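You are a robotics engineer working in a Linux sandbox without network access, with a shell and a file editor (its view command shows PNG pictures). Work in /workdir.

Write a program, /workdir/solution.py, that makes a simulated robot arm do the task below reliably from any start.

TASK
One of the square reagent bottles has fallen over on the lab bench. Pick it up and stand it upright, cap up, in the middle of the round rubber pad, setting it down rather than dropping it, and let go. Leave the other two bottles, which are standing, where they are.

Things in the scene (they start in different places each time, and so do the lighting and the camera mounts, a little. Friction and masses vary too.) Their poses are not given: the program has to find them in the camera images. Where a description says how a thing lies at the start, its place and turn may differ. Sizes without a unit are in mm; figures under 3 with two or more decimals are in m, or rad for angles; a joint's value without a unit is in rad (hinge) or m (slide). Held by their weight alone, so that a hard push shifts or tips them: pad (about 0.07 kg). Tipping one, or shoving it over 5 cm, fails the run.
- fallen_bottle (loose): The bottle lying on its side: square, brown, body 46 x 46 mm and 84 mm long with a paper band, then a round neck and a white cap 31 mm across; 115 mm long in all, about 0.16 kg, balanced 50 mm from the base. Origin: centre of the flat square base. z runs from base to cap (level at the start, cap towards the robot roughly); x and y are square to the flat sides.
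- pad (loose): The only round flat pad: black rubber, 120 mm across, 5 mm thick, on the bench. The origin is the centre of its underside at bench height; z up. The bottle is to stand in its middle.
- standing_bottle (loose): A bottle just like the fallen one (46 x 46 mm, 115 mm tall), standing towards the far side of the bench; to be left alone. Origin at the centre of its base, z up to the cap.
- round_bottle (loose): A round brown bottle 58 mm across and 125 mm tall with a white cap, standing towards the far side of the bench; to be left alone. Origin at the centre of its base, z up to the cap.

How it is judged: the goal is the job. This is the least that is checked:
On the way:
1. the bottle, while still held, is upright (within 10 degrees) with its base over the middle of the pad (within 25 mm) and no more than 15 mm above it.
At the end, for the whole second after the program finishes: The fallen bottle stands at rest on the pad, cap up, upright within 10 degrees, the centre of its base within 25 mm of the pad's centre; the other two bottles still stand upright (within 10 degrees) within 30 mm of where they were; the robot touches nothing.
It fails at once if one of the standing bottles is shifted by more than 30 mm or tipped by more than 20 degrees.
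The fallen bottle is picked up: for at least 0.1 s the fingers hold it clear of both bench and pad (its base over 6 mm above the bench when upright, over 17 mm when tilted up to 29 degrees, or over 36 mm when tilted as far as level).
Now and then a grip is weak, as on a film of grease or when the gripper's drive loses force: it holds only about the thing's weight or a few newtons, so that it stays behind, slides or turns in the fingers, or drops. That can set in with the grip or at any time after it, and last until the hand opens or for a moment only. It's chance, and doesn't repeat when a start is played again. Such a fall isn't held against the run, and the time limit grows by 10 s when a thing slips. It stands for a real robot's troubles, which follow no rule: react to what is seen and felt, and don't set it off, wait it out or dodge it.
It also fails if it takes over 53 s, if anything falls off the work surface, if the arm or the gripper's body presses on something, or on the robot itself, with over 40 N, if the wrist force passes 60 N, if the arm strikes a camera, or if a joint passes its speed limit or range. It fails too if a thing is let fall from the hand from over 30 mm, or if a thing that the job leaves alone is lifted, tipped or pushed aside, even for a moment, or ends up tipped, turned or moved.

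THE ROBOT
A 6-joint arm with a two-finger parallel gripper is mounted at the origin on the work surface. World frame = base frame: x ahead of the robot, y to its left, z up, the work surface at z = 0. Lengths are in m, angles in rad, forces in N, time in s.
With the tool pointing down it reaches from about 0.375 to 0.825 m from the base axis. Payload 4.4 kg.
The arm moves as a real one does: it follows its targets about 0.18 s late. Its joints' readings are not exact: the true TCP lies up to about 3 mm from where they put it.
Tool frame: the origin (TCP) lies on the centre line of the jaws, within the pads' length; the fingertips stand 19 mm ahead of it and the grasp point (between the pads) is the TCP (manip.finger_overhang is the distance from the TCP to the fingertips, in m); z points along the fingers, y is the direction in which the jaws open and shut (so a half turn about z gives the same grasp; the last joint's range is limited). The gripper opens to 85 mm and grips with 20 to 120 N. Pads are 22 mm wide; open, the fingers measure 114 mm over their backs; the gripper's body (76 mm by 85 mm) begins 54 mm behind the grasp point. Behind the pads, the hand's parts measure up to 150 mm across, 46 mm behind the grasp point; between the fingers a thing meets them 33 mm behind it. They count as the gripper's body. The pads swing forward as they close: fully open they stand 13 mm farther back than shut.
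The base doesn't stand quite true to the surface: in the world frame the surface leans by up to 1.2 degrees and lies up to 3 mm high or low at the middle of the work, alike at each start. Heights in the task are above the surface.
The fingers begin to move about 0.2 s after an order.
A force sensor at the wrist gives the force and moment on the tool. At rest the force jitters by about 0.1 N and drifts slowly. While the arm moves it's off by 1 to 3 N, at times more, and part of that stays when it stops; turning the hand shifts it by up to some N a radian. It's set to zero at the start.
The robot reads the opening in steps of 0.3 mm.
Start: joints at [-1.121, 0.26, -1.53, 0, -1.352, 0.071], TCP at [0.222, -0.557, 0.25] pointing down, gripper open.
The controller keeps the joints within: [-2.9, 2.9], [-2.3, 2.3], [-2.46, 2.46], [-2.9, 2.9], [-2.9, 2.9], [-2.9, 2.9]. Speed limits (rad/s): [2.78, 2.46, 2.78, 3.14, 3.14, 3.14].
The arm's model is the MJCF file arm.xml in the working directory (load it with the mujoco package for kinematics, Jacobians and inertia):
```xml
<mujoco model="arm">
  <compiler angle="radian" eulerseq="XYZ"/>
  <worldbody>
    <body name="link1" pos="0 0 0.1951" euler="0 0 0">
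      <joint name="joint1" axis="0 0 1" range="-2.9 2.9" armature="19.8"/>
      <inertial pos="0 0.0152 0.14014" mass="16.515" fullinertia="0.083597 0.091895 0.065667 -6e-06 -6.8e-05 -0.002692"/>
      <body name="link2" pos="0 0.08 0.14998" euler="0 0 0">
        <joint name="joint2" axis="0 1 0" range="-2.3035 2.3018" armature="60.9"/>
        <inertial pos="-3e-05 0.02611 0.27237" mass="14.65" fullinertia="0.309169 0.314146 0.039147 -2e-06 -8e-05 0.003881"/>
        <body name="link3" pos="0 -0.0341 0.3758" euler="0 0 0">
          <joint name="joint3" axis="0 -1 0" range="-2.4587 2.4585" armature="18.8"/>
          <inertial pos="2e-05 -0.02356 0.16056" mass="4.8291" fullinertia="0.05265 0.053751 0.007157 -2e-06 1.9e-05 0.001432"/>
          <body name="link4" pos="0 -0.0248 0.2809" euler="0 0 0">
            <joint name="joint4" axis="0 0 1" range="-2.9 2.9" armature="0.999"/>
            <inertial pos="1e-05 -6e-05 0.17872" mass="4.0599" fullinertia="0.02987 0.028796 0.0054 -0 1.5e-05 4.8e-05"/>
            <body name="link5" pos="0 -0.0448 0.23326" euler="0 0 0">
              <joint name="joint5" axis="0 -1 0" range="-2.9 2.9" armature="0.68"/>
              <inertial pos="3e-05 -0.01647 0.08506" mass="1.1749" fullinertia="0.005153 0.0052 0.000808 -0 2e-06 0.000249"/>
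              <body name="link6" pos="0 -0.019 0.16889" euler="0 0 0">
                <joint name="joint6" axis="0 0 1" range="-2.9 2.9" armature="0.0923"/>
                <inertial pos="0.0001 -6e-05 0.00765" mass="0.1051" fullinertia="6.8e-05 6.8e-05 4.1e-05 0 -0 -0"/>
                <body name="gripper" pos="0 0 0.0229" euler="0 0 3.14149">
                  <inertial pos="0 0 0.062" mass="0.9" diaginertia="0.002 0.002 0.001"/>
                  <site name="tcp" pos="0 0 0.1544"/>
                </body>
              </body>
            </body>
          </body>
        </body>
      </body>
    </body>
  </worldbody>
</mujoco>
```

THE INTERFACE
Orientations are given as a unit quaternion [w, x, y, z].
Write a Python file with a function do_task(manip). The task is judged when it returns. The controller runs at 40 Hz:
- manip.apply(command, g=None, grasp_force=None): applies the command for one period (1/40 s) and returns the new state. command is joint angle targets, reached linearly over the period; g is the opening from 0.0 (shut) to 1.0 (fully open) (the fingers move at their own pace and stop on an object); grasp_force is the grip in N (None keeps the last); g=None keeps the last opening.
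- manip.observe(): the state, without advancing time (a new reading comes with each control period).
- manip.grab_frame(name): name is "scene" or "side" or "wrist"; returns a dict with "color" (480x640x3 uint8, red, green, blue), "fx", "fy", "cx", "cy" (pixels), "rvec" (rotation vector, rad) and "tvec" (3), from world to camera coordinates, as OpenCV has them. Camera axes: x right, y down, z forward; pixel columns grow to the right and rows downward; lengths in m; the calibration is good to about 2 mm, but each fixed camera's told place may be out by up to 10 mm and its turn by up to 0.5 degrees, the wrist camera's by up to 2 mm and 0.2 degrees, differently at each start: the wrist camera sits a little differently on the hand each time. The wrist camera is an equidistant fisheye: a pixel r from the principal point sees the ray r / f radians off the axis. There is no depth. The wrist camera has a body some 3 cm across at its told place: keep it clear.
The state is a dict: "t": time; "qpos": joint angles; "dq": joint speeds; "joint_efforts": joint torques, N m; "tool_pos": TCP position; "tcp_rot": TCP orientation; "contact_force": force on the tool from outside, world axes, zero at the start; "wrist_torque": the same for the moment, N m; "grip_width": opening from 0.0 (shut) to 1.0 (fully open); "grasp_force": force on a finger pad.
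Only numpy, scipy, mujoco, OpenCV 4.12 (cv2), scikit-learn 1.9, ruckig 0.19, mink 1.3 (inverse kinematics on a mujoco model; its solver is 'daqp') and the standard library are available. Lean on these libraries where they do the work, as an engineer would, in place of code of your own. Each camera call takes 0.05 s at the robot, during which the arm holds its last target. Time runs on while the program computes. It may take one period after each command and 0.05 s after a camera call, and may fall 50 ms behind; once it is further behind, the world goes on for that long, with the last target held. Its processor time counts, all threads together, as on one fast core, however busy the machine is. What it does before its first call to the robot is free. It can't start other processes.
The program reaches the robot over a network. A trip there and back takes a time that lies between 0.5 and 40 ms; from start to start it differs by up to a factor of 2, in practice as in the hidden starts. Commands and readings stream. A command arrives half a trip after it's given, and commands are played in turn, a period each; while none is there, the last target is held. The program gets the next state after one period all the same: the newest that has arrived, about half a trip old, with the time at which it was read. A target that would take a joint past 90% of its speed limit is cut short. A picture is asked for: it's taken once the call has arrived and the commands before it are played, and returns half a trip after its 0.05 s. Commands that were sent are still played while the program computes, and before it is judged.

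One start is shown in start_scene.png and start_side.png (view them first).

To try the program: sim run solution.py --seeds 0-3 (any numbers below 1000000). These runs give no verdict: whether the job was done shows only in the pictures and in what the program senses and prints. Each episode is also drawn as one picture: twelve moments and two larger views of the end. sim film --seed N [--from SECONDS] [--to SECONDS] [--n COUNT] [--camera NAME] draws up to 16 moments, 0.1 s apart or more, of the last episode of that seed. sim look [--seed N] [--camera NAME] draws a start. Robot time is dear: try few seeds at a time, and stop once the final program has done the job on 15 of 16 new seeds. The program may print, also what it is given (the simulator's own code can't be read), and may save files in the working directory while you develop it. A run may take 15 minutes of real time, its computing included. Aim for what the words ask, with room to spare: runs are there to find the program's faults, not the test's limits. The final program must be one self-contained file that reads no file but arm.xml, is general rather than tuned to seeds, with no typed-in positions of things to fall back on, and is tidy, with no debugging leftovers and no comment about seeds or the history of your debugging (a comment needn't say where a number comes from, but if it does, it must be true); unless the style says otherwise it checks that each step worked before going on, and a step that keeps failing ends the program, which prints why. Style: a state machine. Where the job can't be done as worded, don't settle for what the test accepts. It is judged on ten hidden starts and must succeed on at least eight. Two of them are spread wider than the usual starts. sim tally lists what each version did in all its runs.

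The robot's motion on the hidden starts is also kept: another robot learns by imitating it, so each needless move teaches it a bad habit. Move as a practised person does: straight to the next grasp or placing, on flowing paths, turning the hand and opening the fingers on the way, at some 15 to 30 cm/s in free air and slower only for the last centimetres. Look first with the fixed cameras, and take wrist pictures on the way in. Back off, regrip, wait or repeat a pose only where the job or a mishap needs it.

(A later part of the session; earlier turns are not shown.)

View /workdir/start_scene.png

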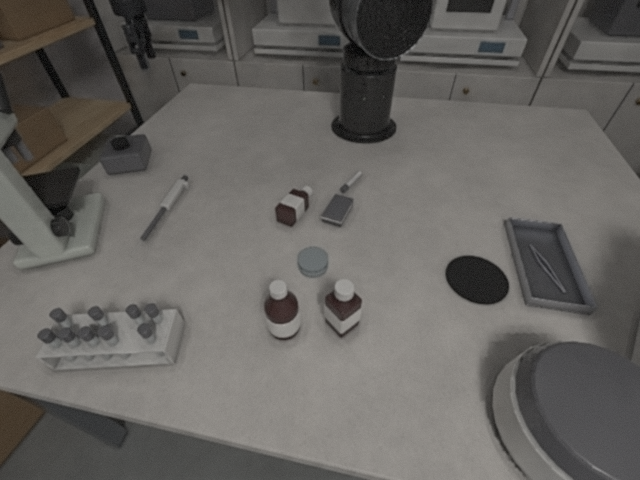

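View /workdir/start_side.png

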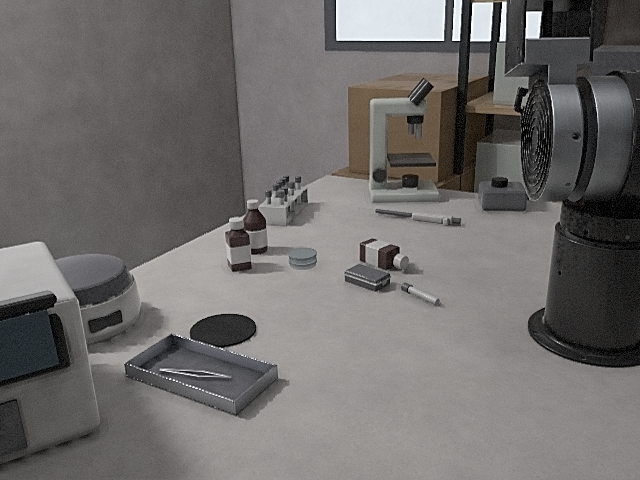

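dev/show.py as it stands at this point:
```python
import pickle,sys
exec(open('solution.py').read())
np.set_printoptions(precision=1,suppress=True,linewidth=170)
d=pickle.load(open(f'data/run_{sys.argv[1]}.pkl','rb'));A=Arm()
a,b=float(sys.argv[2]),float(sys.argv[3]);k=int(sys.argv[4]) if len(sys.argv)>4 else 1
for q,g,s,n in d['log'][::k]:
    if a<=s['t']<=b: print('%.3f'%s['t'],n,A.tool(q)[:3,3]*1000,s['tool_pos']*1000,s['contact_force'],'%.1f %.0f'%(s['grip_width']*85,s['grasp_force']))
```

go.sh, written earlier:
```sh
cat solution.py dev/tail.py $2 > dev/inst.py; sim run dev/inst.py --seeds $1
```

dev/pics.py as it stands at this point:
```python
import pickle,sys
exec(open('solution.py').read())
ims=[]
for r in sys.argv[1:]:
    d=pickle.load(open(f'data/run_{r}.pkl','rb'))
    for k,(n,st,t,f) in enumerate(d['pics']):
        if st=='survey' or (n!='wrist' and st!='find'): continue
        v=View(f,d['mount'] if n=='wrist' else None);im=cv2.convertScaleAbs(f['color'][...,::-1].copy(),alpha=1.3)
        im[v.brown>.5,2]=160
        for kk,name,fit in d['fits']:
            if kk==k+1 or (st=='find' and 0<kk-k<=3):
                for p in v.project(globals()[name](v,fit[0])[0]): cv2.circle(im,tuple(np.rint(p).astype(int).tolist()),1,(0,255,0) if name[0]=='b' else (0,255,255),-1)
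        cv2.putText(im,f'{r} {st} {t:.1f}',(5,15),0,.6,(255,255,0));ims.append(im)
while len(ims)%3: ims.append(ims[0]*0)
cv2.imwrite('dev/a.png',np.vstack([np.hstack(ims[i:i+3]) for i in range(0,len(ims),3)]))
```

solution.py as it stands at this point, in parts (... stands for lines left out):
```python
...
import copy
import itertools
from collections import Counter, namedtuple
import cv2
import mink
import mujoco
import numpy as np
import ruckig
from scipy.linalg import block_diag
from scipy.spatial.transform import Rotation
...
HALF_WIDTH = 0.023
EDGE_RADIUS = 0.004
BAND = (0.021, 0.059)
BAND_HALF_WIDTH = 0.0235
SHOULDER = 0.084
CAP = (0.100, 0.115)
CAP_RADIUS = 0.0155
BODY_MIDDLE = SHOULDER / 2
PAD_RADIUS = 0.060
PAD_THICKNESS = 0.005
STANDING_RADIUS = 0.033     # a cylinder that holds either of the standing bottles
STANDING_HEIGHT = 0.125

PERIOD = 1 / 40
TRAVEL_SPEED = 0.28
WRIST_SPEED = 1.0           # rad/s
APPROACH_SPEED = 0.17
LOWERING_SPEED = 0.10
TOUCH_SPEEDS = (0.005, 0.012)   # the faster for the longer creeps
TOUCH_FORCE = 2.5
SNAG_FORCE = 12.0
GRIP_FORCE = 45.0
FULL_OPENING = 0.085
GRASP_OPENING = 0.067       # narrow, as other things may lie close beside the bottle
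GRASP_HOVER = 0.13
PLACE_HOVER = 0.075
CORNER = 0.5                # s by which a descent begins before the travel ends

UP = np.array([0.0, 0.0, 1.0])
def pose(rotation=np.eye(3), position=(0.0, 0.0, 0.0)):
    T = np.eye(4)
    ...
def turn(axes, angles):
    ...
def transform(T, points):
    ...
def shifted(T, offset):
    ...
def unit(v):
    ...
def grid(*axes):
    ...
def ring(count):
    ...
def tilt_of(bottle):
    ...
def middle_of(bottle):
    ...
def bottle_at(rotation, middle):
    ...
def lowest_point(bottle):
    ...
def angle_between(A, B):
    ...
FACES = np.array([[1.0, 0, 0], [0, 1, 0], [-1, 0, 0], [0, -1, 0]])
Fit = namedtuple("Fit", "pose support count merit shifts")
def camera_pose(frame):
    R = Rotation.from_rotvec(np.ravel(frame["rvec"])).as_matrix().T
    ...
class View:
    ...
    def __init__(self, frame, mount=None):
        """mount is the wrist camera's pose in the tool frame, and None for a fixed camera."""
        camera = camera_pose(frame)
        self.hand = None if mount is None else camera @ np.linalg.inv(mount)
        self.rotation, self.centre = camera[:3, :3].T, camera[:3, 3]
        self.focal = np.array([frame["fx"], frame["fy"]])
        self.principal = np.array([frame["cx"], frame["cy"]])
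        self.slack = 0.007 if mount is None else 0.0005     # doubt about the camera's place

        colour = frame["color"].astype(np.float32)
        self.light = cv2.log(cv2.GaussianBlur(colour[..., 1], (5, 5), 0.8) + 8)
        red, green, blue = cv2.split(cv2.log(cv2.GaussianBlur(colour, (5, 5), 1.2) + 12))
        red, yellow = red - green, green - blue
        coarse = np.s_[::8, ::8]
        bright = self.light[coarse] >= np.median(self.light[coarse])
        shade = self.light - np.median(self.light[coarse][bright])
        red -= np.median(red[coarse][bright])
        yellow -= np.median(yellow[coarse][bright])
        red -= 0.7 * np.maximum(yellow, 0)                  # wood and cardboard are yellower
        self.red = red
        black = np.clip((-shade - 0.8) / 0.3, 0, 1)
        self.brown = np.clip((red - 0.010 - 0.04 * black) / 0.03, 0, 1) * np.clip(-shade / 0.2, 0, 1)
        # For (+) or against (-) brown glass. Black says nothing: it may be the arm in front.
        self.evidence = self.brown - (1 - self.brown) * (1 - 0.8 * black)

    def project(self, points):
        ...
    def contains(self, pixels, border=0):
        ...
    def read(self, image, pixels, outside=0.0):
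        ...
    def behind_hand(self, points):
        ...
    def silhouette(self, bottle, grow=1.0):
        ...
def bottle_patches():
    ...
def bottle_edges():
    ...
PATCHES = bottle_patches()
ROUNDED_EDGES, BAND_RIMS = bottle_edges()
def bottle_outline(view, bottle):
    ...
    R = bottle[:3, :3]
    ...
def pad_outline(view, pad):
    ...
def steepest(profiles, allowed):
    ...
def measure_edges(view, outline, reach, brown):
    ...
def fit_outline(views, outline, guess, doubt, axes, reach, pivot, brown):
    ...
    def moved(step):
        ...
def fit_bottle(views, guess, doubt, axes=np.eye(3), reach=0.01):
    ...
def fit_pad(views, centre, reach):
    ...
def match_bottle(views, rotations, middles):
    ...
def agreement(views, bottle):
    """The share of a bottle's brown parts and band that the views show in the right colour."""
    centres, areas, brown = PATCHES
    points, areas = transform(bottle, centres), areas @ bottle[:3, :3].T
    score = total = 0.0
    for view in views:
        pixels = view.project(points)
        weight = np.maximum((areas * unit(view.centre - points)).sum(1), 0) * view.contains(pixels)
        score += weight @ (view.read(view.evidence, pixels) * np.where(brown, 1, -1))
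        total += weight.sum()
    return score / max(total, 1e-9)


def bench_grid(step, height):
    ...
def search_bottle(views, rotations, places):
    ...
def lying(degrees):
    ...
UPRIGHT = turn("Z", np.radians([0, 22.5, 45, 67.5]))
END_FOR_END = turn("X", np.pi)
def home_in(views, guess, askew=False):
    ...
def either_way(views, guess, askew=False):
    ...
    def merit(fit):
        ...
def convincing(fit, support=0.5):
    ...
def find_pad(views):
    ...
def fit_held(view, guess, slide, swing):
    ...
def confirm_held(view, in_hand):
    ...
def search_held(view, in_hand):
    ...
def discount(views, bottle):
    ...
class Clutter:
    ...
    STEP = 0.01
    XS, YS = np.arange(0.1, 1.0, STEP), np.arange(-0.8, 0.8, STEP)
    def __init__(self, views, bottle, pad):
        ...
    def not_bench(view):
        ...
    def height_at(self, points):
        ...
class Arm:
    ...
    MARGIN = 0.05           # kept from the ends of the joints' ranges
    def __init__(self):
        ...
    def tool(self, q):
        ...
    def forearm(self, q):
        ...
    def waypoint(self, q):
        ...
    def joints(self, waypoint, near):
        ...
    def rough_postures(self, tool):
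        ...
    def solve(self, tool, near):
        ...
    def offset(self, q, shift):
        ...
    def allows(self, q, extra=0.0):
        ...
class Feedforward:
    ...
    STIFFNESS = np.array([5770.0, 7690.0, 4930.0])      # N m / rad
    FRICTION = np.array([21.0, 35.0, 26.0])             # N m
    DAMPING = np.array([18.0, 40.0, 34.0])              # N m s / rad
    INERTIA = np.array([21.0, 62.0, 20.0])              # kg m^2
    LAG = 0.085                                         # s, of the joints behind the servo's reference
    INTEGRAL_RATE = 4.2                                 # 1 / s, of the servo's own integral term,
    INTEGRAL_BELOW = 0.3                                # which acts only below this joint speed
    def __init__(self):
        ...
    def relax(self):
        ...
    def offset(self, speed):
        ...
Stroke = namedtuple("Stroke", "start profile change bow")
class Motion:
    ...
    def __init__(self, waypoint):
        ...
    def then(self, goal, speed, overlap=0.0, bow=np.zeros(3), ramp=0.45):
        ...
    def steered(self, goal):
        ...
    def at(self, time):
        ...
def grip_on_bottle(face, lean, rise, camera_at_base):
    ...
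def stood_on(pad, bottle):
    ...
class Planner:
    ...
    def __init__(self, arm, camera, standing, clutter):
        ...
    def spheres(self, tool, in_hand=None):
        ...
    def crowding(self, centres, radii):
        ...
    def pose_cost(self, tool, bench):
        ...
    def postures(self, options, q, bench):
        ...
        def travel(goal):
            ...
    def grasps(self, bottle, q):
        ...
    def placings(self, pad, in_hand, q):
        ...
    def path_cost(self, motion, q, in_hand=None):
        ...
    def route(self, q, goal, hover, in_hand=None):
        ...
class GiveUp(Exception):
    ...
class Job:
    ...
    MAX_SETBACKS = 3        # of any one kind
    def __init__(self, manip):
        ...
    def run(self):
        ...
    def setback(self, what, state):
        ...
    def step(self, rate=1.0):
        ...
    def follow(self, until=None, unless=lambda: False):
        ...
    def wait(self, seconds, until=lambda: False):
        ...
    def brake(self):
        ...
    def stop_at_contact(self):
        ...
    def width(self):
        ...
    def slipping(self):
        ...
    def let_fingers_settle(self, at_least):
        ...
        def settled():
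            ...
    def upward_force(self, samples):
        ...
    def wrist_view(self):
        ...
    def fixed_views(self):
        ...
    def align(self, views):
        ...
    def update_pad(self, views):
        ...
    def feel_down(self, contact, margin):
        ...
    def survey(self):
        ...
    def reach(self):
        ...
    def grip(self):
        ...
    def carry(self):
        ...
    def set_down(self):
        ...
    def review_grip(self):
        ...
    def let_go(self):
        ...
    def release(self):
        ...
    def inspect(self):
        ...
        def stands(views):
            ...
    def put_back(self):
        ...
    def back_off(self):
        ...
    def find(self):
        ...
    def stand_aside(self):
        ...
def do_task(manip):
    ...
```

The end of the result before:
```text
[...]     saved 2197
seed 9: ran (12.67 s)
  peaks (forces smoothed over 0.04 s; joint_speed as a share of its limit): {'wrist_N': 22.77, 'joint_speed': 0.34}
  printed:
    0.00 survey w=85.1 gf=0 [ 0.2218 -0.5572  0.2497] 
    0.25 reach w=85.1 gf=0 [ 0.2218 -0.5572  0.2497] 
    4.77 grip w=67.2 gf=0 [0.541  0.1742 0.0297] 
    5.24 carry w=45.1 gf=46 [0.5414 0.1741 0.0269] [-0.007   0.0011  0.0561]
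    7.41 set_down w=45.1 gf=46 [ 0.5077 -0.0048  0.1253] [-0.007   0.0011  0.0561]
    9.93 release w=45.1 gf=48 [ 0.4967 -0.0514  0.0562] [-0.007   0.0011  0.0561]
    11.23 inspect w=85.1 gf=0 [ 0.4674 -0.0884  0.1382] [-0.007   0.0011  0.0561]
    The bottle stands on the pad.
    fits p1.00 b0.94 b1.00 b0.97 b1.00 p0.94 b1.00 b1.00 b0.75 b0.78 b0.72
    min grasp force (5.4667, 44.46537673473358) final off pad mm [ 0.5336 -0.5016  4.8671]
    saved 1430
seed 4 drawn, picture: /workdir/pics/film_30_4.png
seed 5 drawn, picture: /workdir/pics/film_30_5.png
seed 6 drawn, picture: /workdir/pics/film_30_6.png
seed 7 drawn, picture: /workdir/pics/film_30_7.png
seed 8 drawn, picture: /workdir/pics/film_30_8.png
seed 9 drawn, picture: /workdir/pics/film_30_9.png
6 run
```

```bash
cd /workdir; python - <<'E'
import pickle
exec(open('solution.py').read())
d=pickle.load(open('data/run_2121.pkl','rb'));ims=[]
for k,(n,st,t,f) in enumerate(d['pics']):
    if st=='survey' or n!='wrist' or len(ims)==6: continue
    v=View(f,d['mount']);im=f['color'][...,::-1].copy();F=[x[2] for x in d['fits'] if x[0]==k+1]
    print(st,t,len(F),[round(agreement([v],x[0]),2) for x in (F[0],F[-1])],F[0][1:4],F[-1][1:4])
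    for p in v.project(bottle_outline(v,F[-1][0])[0]): cv2.circle(im,tuple(np.rint(p).astype(int).tolist()),1,(0,255,0),-1)
    ims+=[im,cv2.cvtColor(((v.evidence+1)*127).astype('u1'),cv2.COLOR_GRAY2BGR)]
cv2.imwrite('dev/a.png',np.vstack([np.hstack(ims[0::2]),np.hstack(ims[1::2])]))
for r in (2121,1867,1917,1771,2197,1430):
    L=pickle.load(open(f'data/run_{r}.pkl','rb'))['log'];F=np.array([s['contact_force'] for *_,s,n in L]);print(r,end=' ')
    for name in ('grip','set_down','release','put_back'):
        k=[i for i,x in enumerate(L) if x[3]==name]
        if k: print(name,np.abs(np.diff(F[k],axis=0)).max().round(),np.linalg.norm(F[k]-F[k[0]],axis=1).max().round(),end='; ')
    print()
E
python dev/show.py 1867 3.8 4.1;python dev/show.py 1867 7.6 8.7; python dev/show.py 1917 8.6 9.5
```

View /workdir/dev/a.png

```text
reach 4.0167 1 [np.float64(0.92), np.float64(0.92)] (1.0, 42, np.float64(29.027613399455483)) (1.0, 42, np.float64(29.027613399455483))
carry 7.975 1 [np.float64(0.41), np.float64(0.41)] (0.84375, 27, np.float64(19.445807431877185)) (0.84375, 27, np.float64(19.445807431877185))
review_grip 8.4333 31 [np.float64(0.32), np.float64(0.41)] (0.7333333333333333, 22, np.float64(17.75041659810269)) (0.90625, 29, np.float64(18.272365327627867))
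2121 grip 15.0 18.0; set_down 5.0 16.0; release 20.0 23.0; put_back 20.0 35.0; 
1867 grip 25.0 33.0; set_down 3.0 6.0; release 5.0 8.0; 
1917 grip 21.0 31.0; set_down 3.0 5.0; release 5.0 7.0; 
1771 grip 29.0 31.0; set_down 4.0 8.0; release 5.0 9.0; 
2197 grip 21.0 22.0; set_down 3.0 5.0; release 5.0 7.0; 
1430 grip 27.0 28.0; set_down 3.0 11.0; release 13.0 22.0; 
3.808 grip [ 465.8 -139.    20.7] [ 467.6 -139.5   23. ] [ 3.6 -1.9  0. ] 64.7 0
3.833 grip [ 465.8 -139.    20.7] [ 467.6 -139.5   23. ] [ 3.6 -1.5  0.2] 61.3 0
3.858 grip [ 465.8 -139.    20.8] [ 467.6 -139.5   22.9] [ 3.5 -1.6  0.1] 57.5 0
3.883 grip [ 465.8 -139.    20.8] [ 467.6 -139.5   22.9] [ 3.2 -1.6  0.1] 54.1 0
3.908 grip [ 465.8 -139.    20.8] [ 467.6 -139.5   22.8] [ 3.5 -1.7  0.1] 50.3 0
3.933 grip [ 465.8 -139.    20.9] [ 467.6 -139.5   22.7] [ 3.6 -1.8  0.2] 46.5 0
3.958 grip [ 465.8 -139.    20.9] [ 467.7 -139.5   22.8] [-1.6 -2.  24.8] 45.5 43
3.983 grip [ 465.7 -139.    20.9] [ 467.8 -139.6   22.8] [-5.7  0.5 31.3] 45.5 44
4.008 grip [ 465.7 -139.1   21. ] [ 467.8 -139.6   22.8] [-6.5  0.9 31.7] 45.5 44
4.033 grip [ 465.7 -139.1   21. ] [ 467.8 -139.6   22.8] [-6.5  1.  31.7] 45.5 44
4.058 carry [ 465.7 -139.1   21. ] [ 467.8 -139.6   22.8] [-6.4  1.2 31.8] 45.5 44
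4.083 carry [ 466.7 -139.4   22.7] [ 467.8 -139.6   22.8] [-6.5  1.  31.6] 45.5 44
7.617 set_down [549.3 176.1  67.4] [549.2 175.3  73.5] [-1.2  3.2 -4. ] 45.1 46
7.642 set_down [549.2 176.1  66.8] [549.1 175.4  72.1] [-1.3  3.9 -4.1] 45.1 46
7.667 set_down [549.  176.2  66.3] [549.1 175.6  70.9] [-1.   3.6 -4.4] 45.1 46
7.692 set_down [548.8 176.3  65.8] [549.  175.7  69.7] [-0.9  3.3 -4.1] 45.1 46
7.717 set_down [548.7 176.4  65.3] [548.9 175.8  68.8] [-1.3  3.3 -4.2] 45.1 46
7.742 set_down [548.6 176.4  64.9] [548.8 175.9  68. ] [-1.   3.2 -4.4] 45.1 46
7.767 set_down [548.4 176.5  64.6] [548.7 176.   67.3] [-1.1  3.2 -4.1] 45.1 46
7.792 set_down [548.4 176.5  64.3] [548.6 176.   66.8] [-0.8  3.4 -4.2] 45.1 46
7.817 set_down [548.3 176.6  64.1] [548.6 176.1  66.4] [-0.8  3.2 -4.2] 45.1 46
7.842 set_down [548.3 176.6  64. ] [548.6 176.1  66.1] [-1.   3.4 -4.3] 45.1 46
7.867 set_down [548.3 176.6  63.9] [548.6 176.1  65.9] [-0.8  3.2 -4.2] 45.1 46
7.892 set_down [548.4 176.6  63.8] [548.7 176.2  65.7] [-1.   3.5 -4.4] 45.1 46
7.917 set_down [548.4 176.6  63.7] [548.7 176.2  65.7] [-1.2  3.5 -4.2] 45.1 46
7.942 set_down [548.4 176.6  63.7] [548.8 176.2  65.6] [-1.1  3.5 -4.1] 45.1 46
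7.967 set_down [548.4 176.6  63.6] [548.9 176.1  65.5] [-1.   3.5 -4.2] 45.1 46
7.992 set_down [548.4 176.6  63.5] [549.  176.1  65.5] [-1.2  3.5 -4.1] 45.1 46
8.017 set_down [548.5 176.6  63.5] [549.  176.1  65.5] [-1.2  3.3 -4.1] 45.1 46
8.042 set_down [548.5 176.6  63.4] [549.1 176.1  65.4] [-1.1  3.4 -4.2] 45.1 46
8.067 set_down [548.5 176.6  63.3] [549.1 176.1  65.3] [-1.1  3.3 -4.2] 45.1 46
8.092 set_down [548.5 176.6  63.2] [549.2 176.1  65.2] [-1.1  3.4 -4.3] 45.1 46
8.117 set_down [548.5 176.6  63.2] [549.2 176.1  65.1] [-1.1  3.3 -4.2] 45.1 46
8.142 set_down [548.6 176.6  63.1] [549.2 176.2  65. ] [-0.9  3.3 -3.9] 45.1 46
8.167 set_down [548.6 176.6  63. ] [549.1 176.2  64.8] [-1.2  3.2 -4.2] 45.1 46
8.192 set_down [548.6 176.6  62.9] [549.1 176.2  64.6] [-1.2  3.3 -4.1] 45.1 46
8.217 set_down [548.6 176.6  62.8] [549.1 176.2  64.4] [-1.2  3.6 -4.1] 45.1 46
8.242 set_down [548.6 176.6  62.7] [549.  176.3  64.2] [-1.   3.4 -4.1] 45.1 46
8.267 set_down [548.6 176.6  62.6] [549.  176.3  64. ] [-1.3  3.7 -4.1] 45.1 46
8.292 set_down [548.6 176.6  62.5] [548.9 176.3  63.8] [-1.3  3.4 -4. ] 45.1 46
8.317 set_down [548.6 176.6  62.4] [548.8 176.3  63.6] [-1.   3.8 -4.4] 45.1 46
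8.342 set_down [548.6 176.6  62.3] [548.8 176.4  63.4] [-1.4  3.3 -4.3] 45.1 46
8.367 set_down [548.6 176.6  62.2] [548.7 176.4  63.2] [-1.1  3.5 -4.2] 45.1 46
8.392 set_down [548.6 176.6  62.1] [548.7 176.4  63. ] [-1.3  3.7 -4.3] 45.1 46
8.417 set_down [548.7 176.6  61.9] [548.7 176.4  62.9] [-1.4  3.4 -4.2] 45.1 46
8.442 set_down [548.7 176.6  61.8] [548.7 176.5  62.7] [-1.2  3.7 -4. ] 45.1 46
8.467 set_down [548.7 176.6  61.7] [548.6 176.5  62.6] [-1.5  3.2 -3.2] 45.1 46
8.492 set_down [548.7 176.6  61.6] [548.7 176.5  62.5] [-2.   1.6 -0.5] 45.1 47
8.517 set_down [546.1 179.1  63.1] [548.7 176.5  62.5] [-2.5  1.9 -0.5] 45.1 47
8.542 set_down [546.4 178.8  63.1] [548.7 176.6  62.5] [-2.8  1.4  0.9] 45.1 47
8.642 release [546.6 178.6  63. ] [548.8 176.6  62.5] [-2.9 -0.   2.7] 45.1 47
8.667 release [546.9 178.4  62.9] [548.8 176.6  62.5] [-3.1  0.2  2.8] 45.1 47
8.692 release [547.  178.2  62.9] [548.8 176.6  62.5] [-2.8  0.3  2.7] 45.1 47
8.617 set_down [670.1 248.1  62.8] [670.2 248.2  64.8] [ 3.  -4.5  2.6] 45.1 46
8.642 set_down [670.1 248.1  62.7] [670.2 248.2  64.6] [ 2.8 -4.5  2.6] 45.1 46
8.667 set_down [670.2 248.1  62.6] [670.3 248.2  64.4] [ 2.9 -4.4  2.5] 45.1 46
8.692 set_down [670.2 248.1  62.5] [670.3 248.2  64.3] [ 2.7 -4.4  2.8] 45.1 46
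8.717 set_down [670.2 248.1  62.5] [670.4 248.2  64.3] [ 2.9 -4.3  2.7] 45.1 46
8.742 set_down [670.2 248.1  62.4] [670.5 248.2  64.3] [ 2.9 -4.2  2.7] 45.1 46
8.767 set_down [670.2 248.1  62.3] [670.5 248.2  64.3] [ 2.9 -4.3  2.7] 45.1 46
8.792 set_down [670.3 248.1  62.3] [670.6 248.2  64.3] [ 3.  -4.2  2.8] 45.1 46
8.817 set_down [670.3 248.1  62.2] [670.7 248.2  64.3] [ 2.7 -4.4  2.9] 45.1 46
8.842 set_down [670.3 248.2  62.1] [670.7 248.2  64.2] [ 2.9 -4.5  2.8] 45.1 46
8.867 set_down [670.3 248.2  62.1] [670.8 248.2  64.2] [ 2.8 -4.4  2.8] 45.1 46
8.892 set_down [670.3 248.2  62. ] [670.8 248.2  64.1] [ 2.6 -4.4  2.8] 45.1 46
8.917 set_down [670.3 248.2  61.9] [670.8 248.2  64. ] [ 2.9 -4.4  2.8] 45.1 46
8.942 set_down [670.3 248.2  61.8] [670.8 248.2  63.8] [ 3.  -4.6  2.5] 45.1 46
8.967 set_down [670.4 248.2  61.7] [670.8 248.2  63.6] [ 3.1 -4.3  2.7] 45.1 46
8.992 set_down [670.4 248.2  61.6] [670.7 248.2  63.4] [ 3.  -4.5  2.7] 45.1 46
9.017 set_down [670.4 248.2  61.6] [670.7 248.2  63.2] [ 3.2 -4.1  2.9] 45.1 46
9.042 set_down [670.4 248.2  61.5] [670.6 248.2  63. ] [ 3.2 -4.4  2.7] 45.1 46
9.067 set_down [670.4 248.2  61.4] [670.6 248.2  62.8] [ 3.  -4.2  2.5] 45.1 46
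9.092 set_down [670.4 248.2  61.2] [670.5 248.2  62.5] [ 3.2 -4.5  2.5] 45.1 46
9.117 set_down [670.4 248.2  61.1] [670.5 248.2  62.3] [ 3.  -4.4  2.3] 45.1 46
9.142 set_down [670.4 248.2  61. ] [670.5 248.2  62.1] [ 2.9 -4.5  2.9] 45.1 46
9.167 set_down [670.4 248.2  60.9] [670.4 248.2  61.9] [ 3.  -4.6  2.7] 45.1 46
9.192 set_down [670.4 248.2  60.8] [670.4 248.2  61.7] [ 2.8 -4.5  2.5] 45.1 46
9.217 set_down [670.4 248.2  60.7] [670.4 248.2  61.6] [ 3.  -4.6  2.5] 45.1 46
9.242 set_down [670.4 248.2  60.6] [670.4 248.2  61.4] [ 2.9 -4.5  2.3] 45.1 46
9.267 set_down [670.4 248.2  60.5] [670.4 248.2  61.3] [ 3.  -4.8  2.4] 45.1 46
9.292 set_down [670.4 248.2  60.4] [670.4 248.2  61.2] [ 2.8 -4.9  2.9] 45.1 46
9.317 set_down [670.4 248.2  60.2] [670.4 248.2  61.1] [ 1.9 -6.2  5.5] 45.1 46
9.342 set_down [667.6 250.8  61.7] [670.4 248.2  61.1] [ 1.7 -6.6  6. ] 45.1 47
9.367 set_down [667.9 250.5  61.6] [670.5 248.3  61.1] [ 1.2 -6.3  6.7] 45.1 47
9.467 release [668.2 250.2  61.6] [670.5 248.3  61. ] [ 0.4 -8.   9. ] 45.1 47
9.492 release [668.4 250.   61.5] [670.5 248.3  61.1] [ 0.5 -7.8  8.8] 45.1 47
```

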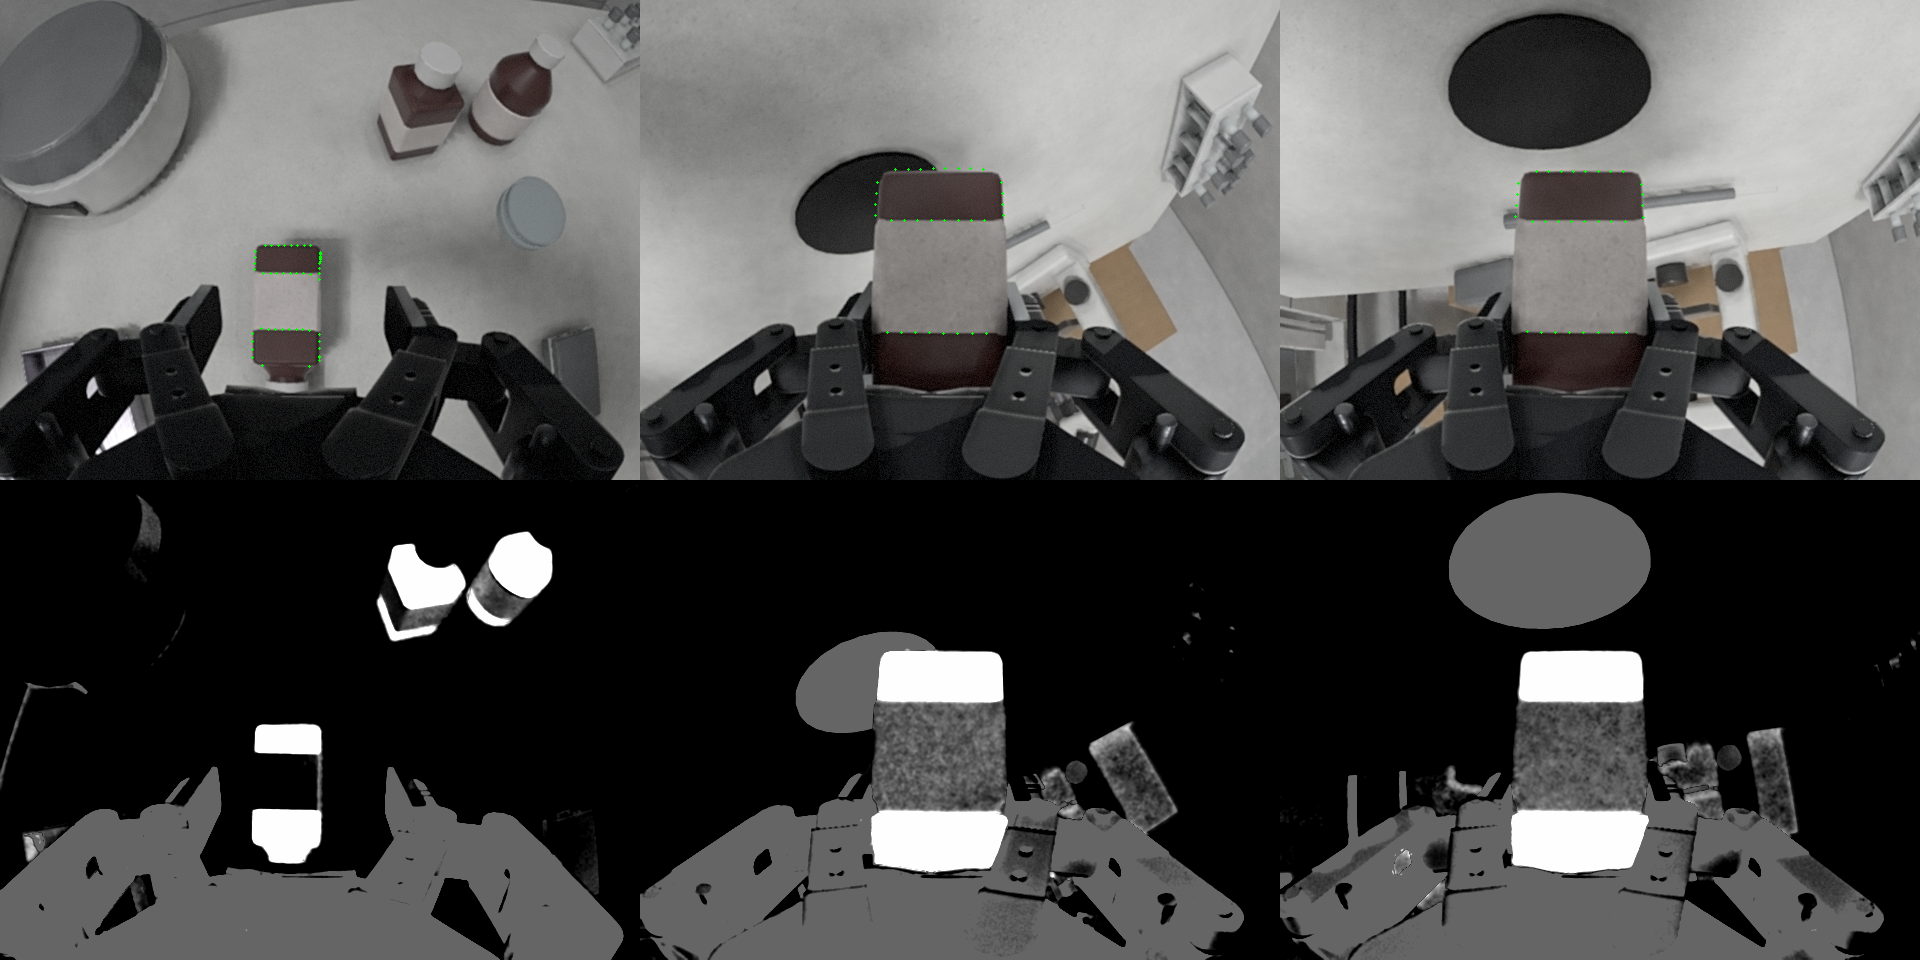

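```bash
cd /workdir; cat > dev/col.py <<'E'
import pickle,glob
exec(open('solution.py').read())
np.set_printoptions(precision=2,suppress=True,linewidth=190)
for p in sorted(glob.glob('data/run_*.pkl')):
  d=pickle.load(open(p,'rb'));out=[]
  for k,(n,st,t,f) in enumerate(d['pics']):
    F=[x[2] for x in d['fits'] if x[0]==k+1 and x[1][0]=='b']
    if st in('survey','find','review_grip','put_back') or n!='wrist' or not F: continue
    v=View(f,d['mount']);T=F[-1][0];c,a,b=PATCHES;P=transform(T,c)
    k=((unit(a@T[:3,:3].T)*unit(v.centre-P)).sum(1)>.5)&(c[:,2]<.075)&v.contains(v.project(P));px=v.project(P)
    R=v.read(cv2.blur(v.red,(5,5)),px)
    if (k&b).any(): out.append('%s %.2f/%.2f a%.2f'%(st[:3],R[k&b].min(),R[k&~b].max(),agreement([v],T)))
  print(p[9:-4],' | '.join(out[:6]))
E
python dev/col.py
```

```text
1430 rea 0.10/-0.00 a1.00 | car 0.06/0.01 a0.82 | set 0.05/0.00 a0.81 | set 0.07/0.00 a0.82 | ins 0.05/0.01 a0.95
17 rea -0.01/0.00 a0.85
1771 rea 0.15/0.00 a1.00 | car 0.15/-0.00 a0.83 | set 0.12/0.00 a0.83 | set 0.11/-0.00 a0.83 | ins 0.13/-0.00 a0.96
18 rea 0.18/-0.00 a0.99 | set 0.11/-0.00 a0.82 | set 0.09/-0.00 a0.83 | ins 0.12/0.00 a1.00
1867 rea 0.10/-0.02 a1.00 | car 0.18/-0.00 a0.81 | set 0.10/0.00 a0.83 | set 0.07/-0.00 a0.83 | ins 0.09/-0.00 a0.97
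19 rea 0.17/-0.00 a1.00 | car 0.19/-0.00 a0.83 | set 0.15/-0.00 a0.83 | set 0.09/-0.00 a0.87 | ins 0.14/-0.00 a0.93
1917 rea 0.17/-0.02 a1.00 | car 0.11/-0.02 a0.82 | set 0.09/-0.02 a0.82 | set 0.06/-0.02 a0.82 | ins 0.11/-0.02 a0.99
20 rea 0.12/0.00 a1.00 | car 0.09/-0.00 a0.82 | set 0.09/-0.00 a0.82 | set 0.13/-0.00 a0.82 | ins 0.09/-0.00 a0.97
21 rea 0.18/-0.02 a1.00 | car 0.12/-0.01 a0.82 | set 0.11/-0.01 a0.82 | set 0.10/-0.01 a0.82 | ins 0.11/-0.01 a0.98
2121 rea 0.18/0.03 a0.92 | car 0.13/0.02 a0.41 | car 0.14/0.02 a0.42 | car 0.13/0.02 a0.40 | rea 0.19/0.03 a0.81 | car 0.13/0.02 a0.46
2197 rea 0.19/0.01 a1.00 | car 0.15/0.00 a0.82 | set 0.13/-0.01 a0.83 | set 0.06/-0.01 a0.77 | ins 0.13/0.00 a1.00
```

```bash
cd /workdir; python - <<'E'
exec(open('dev/ed.py').read())
rep("        self.brown = np.clip((red - 0.010 - 0.04 * black) / 0.03, 0, 1) * np.clip(-shade / 0.2, 0, 1)","        tinge = (0.010 if mount is None else 0.022) + 0.04 * black      # from afar the glass looks greyer\n        self.brown = np.clip((red - tinge) / 0.03, 0, 1) * np.clip(-shade / 0.2, 0, 1)")
rep('''        score += weight @ (view.read(view.evidence, pixels) * np.where(brown, 1, -1))
''','''        evidence, light = view.read(view.evidence, pixels), view.read(view.light, pixels)
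        glass = (weight * brown) @ light / max((weight * brown).sum(), 1e-9)
        score += weight @ np.where(brown, evidence, np.where(light > glass + 0.4, 1, -evidence))
''')
rep("GRIP_FORCE = 45.0","GRIP_FORCE = 26.0")
rep("TOUCH_SPEEDS = (0.005, 0.012)","TOUCH_SPEEDS = (0.007, 0.012)")
save()
E
python dev/col.py | grep -E '^(2121|1430)'
cat > dev/hook1.py <<'E'
def make_hook(job,rec):
    st={'t':None}
    def hook(g,f):
        if st['t'] is None and rec.name=='carry' and rec.log[-1][3]=='carry' and np.linalg.norm(job.state['tool_pos'][:2]-job.pad[:2])<0.24 and job.state['tool_pos'][2]>.1:
            st['t']=job.state['t'];print('HOOK drop',st['t'])
        if st['t'] is not None and job.state['t']-st['t']<0.3: return 0.62,f
        return g,f
    return hook
E
sh dev/go.sh 10-11 dev/hook1.py
```

```text
1430 rea 0.10/-0.00 a1.00 | car 0.06/0.01 a0.82 | set 0.05/0.00 a0.71 | set 0.07/0.00 a0.79 | ins 0.05/0.01 a0.79
2121 rea 0.18/0.03 a0.92 | car 0.13/0.02 a0.58 | car 0.14/0.02 a0.66 | car 0.13/0.02 a0.66 | rea 0.19/0.03 a0.83 | car 0.13/0.02 a0.62
seed 10: ran (9.88 s, 0.09 s of it while the program computed)
  peaks (forces smoothed over 0.04 s; joint_speed as a share of its limit): {'wrist_N': 17.58, 'joint_speed': 0.32}
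  printed:
    0.00 survey w=85.1 gf=0 [ 0.2218 -0.5572  0.2497] 
    0.23 reach w=85.1 gf=0 [ 0.2218 -0.5572  0.2497] 
    3.52 grip w=67.2 gf=0 [ 0.5946 -0.2855  0.0254] 
    4.00 carry w=45.5 gf=26 [ 0.5947 -0.2857  0.0228] [-0.0071  0.0009  0.0563]
    HOOK drop 5.775
    6.05 review_grip w=51.3 gf=1 [ 0.5683 -0.0207  0.1308] [-0.0071  0.0009  0.0563]
    6.8 s: the bottle slipped out of the fingers
    6.78 back_off w=0.0 gf=0 [0.5828 0.0514 0.1337] [-0.0071  0.0009  0.0563]
    8.22 find w=67.2 gf=0 [0.5819 0.0525 0.1665] [-0.0071  0.0009  0.0563]
    8.57 reach w=67.2 gf=0 [0.5824 0.052  0.1697] [-0.0071  0.0009  0.0563]
    Giving up in state 'reach': the arm cannot reach the bottle safely
    fits p0.93 b0.91 b0.88 b0.60 b0.44 b0.19 b0.69 b0.50
    min grasp force (6.025, 0.15602965839207172) final off pad mm [ 68.9016 -46.0576  28.0063]
    saved 2153
seed 11: ran (20.16 s, 0.12 s of it while the program computed)
  peaks (forces smoothed over 0.04 s; joint_speed as a share of its limit): {'wrist_N': 20.38, 'joint_speed': 0.34}
  printed:
    0.00 survey w=85.1 gf=0 [ 0.2218 -0.5572  0.2497] 
    0.27 reach w=85.1 gf=0 [ 0.2218 -0.5572  0.2497] 
    3.99 grip w=67.2 gf=0 [ 0.4795 -0.0299  0.0244] 
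    4.47 carry w=45.5 gf=25 [ 0.48   -0.0299  0.0223] [-0.0065 -0.      0.0622]
    HOOK drop 5.7167
    5.99 review_grip w=51.3 gf=0 [0.5283 0.0268 0.1369] [-0.0065 -0.      0.0622]
    6.7 s: the bottle slipped out of the fingers
    6.72 back_off w=0.0 gf=0 [0.5563 0.0582 0.1407] [-0.0065 -0.      0.0622]
    8.17 find w=67.2 gf=0 [0.5548 0.0596 0.1663] [-0.0065 -0.      0.0622]
    8.48 reach w=67.2 gf=0 [0.5556 0.0592 0.1696] [-0.0065 -0.      0.0622]
    11.59 grip w=67.2 gf=0 [0.5231 0.1195 0.0246] [-0.0065 -0.      0.0622]
    12.07 carry w=45.5 gf=24 [0.5235 0.1201 0.0215] [-0.006   0.0009  0.0565]
    15.22 set_down w=45.5 gf=27 [0.6421 0.1744 0.1368] [-0.006   0.0009  0.0565]
    17.48 release w=45.5 gf=27 [0.6602 0.1825 0.0611] [-0.006   0.0009  0.0565]
    18.75 inspect w=85.1 gf=0 [0.6155 0.1994 0.1442] [-0.006   0.0009  0.0565]
    The bottle stands on the pad.
    fits p1.00 b0.87 b0.96 b0.79 b0.63 b0.09 b1.00 b0.71 b1.00 b0.97 p0.94 b1.00 b1.00 b0.91
    min grasp force (5.9667, 0.0) final off pad mm [-0.7855  1.6693  6.0343]
    saved 1622
seed 10 drawn, picture: /workdir/pics/film_32_10.png
seed 11 drawn, picture: /workdir/pics/film_32_11.png
2 run
```

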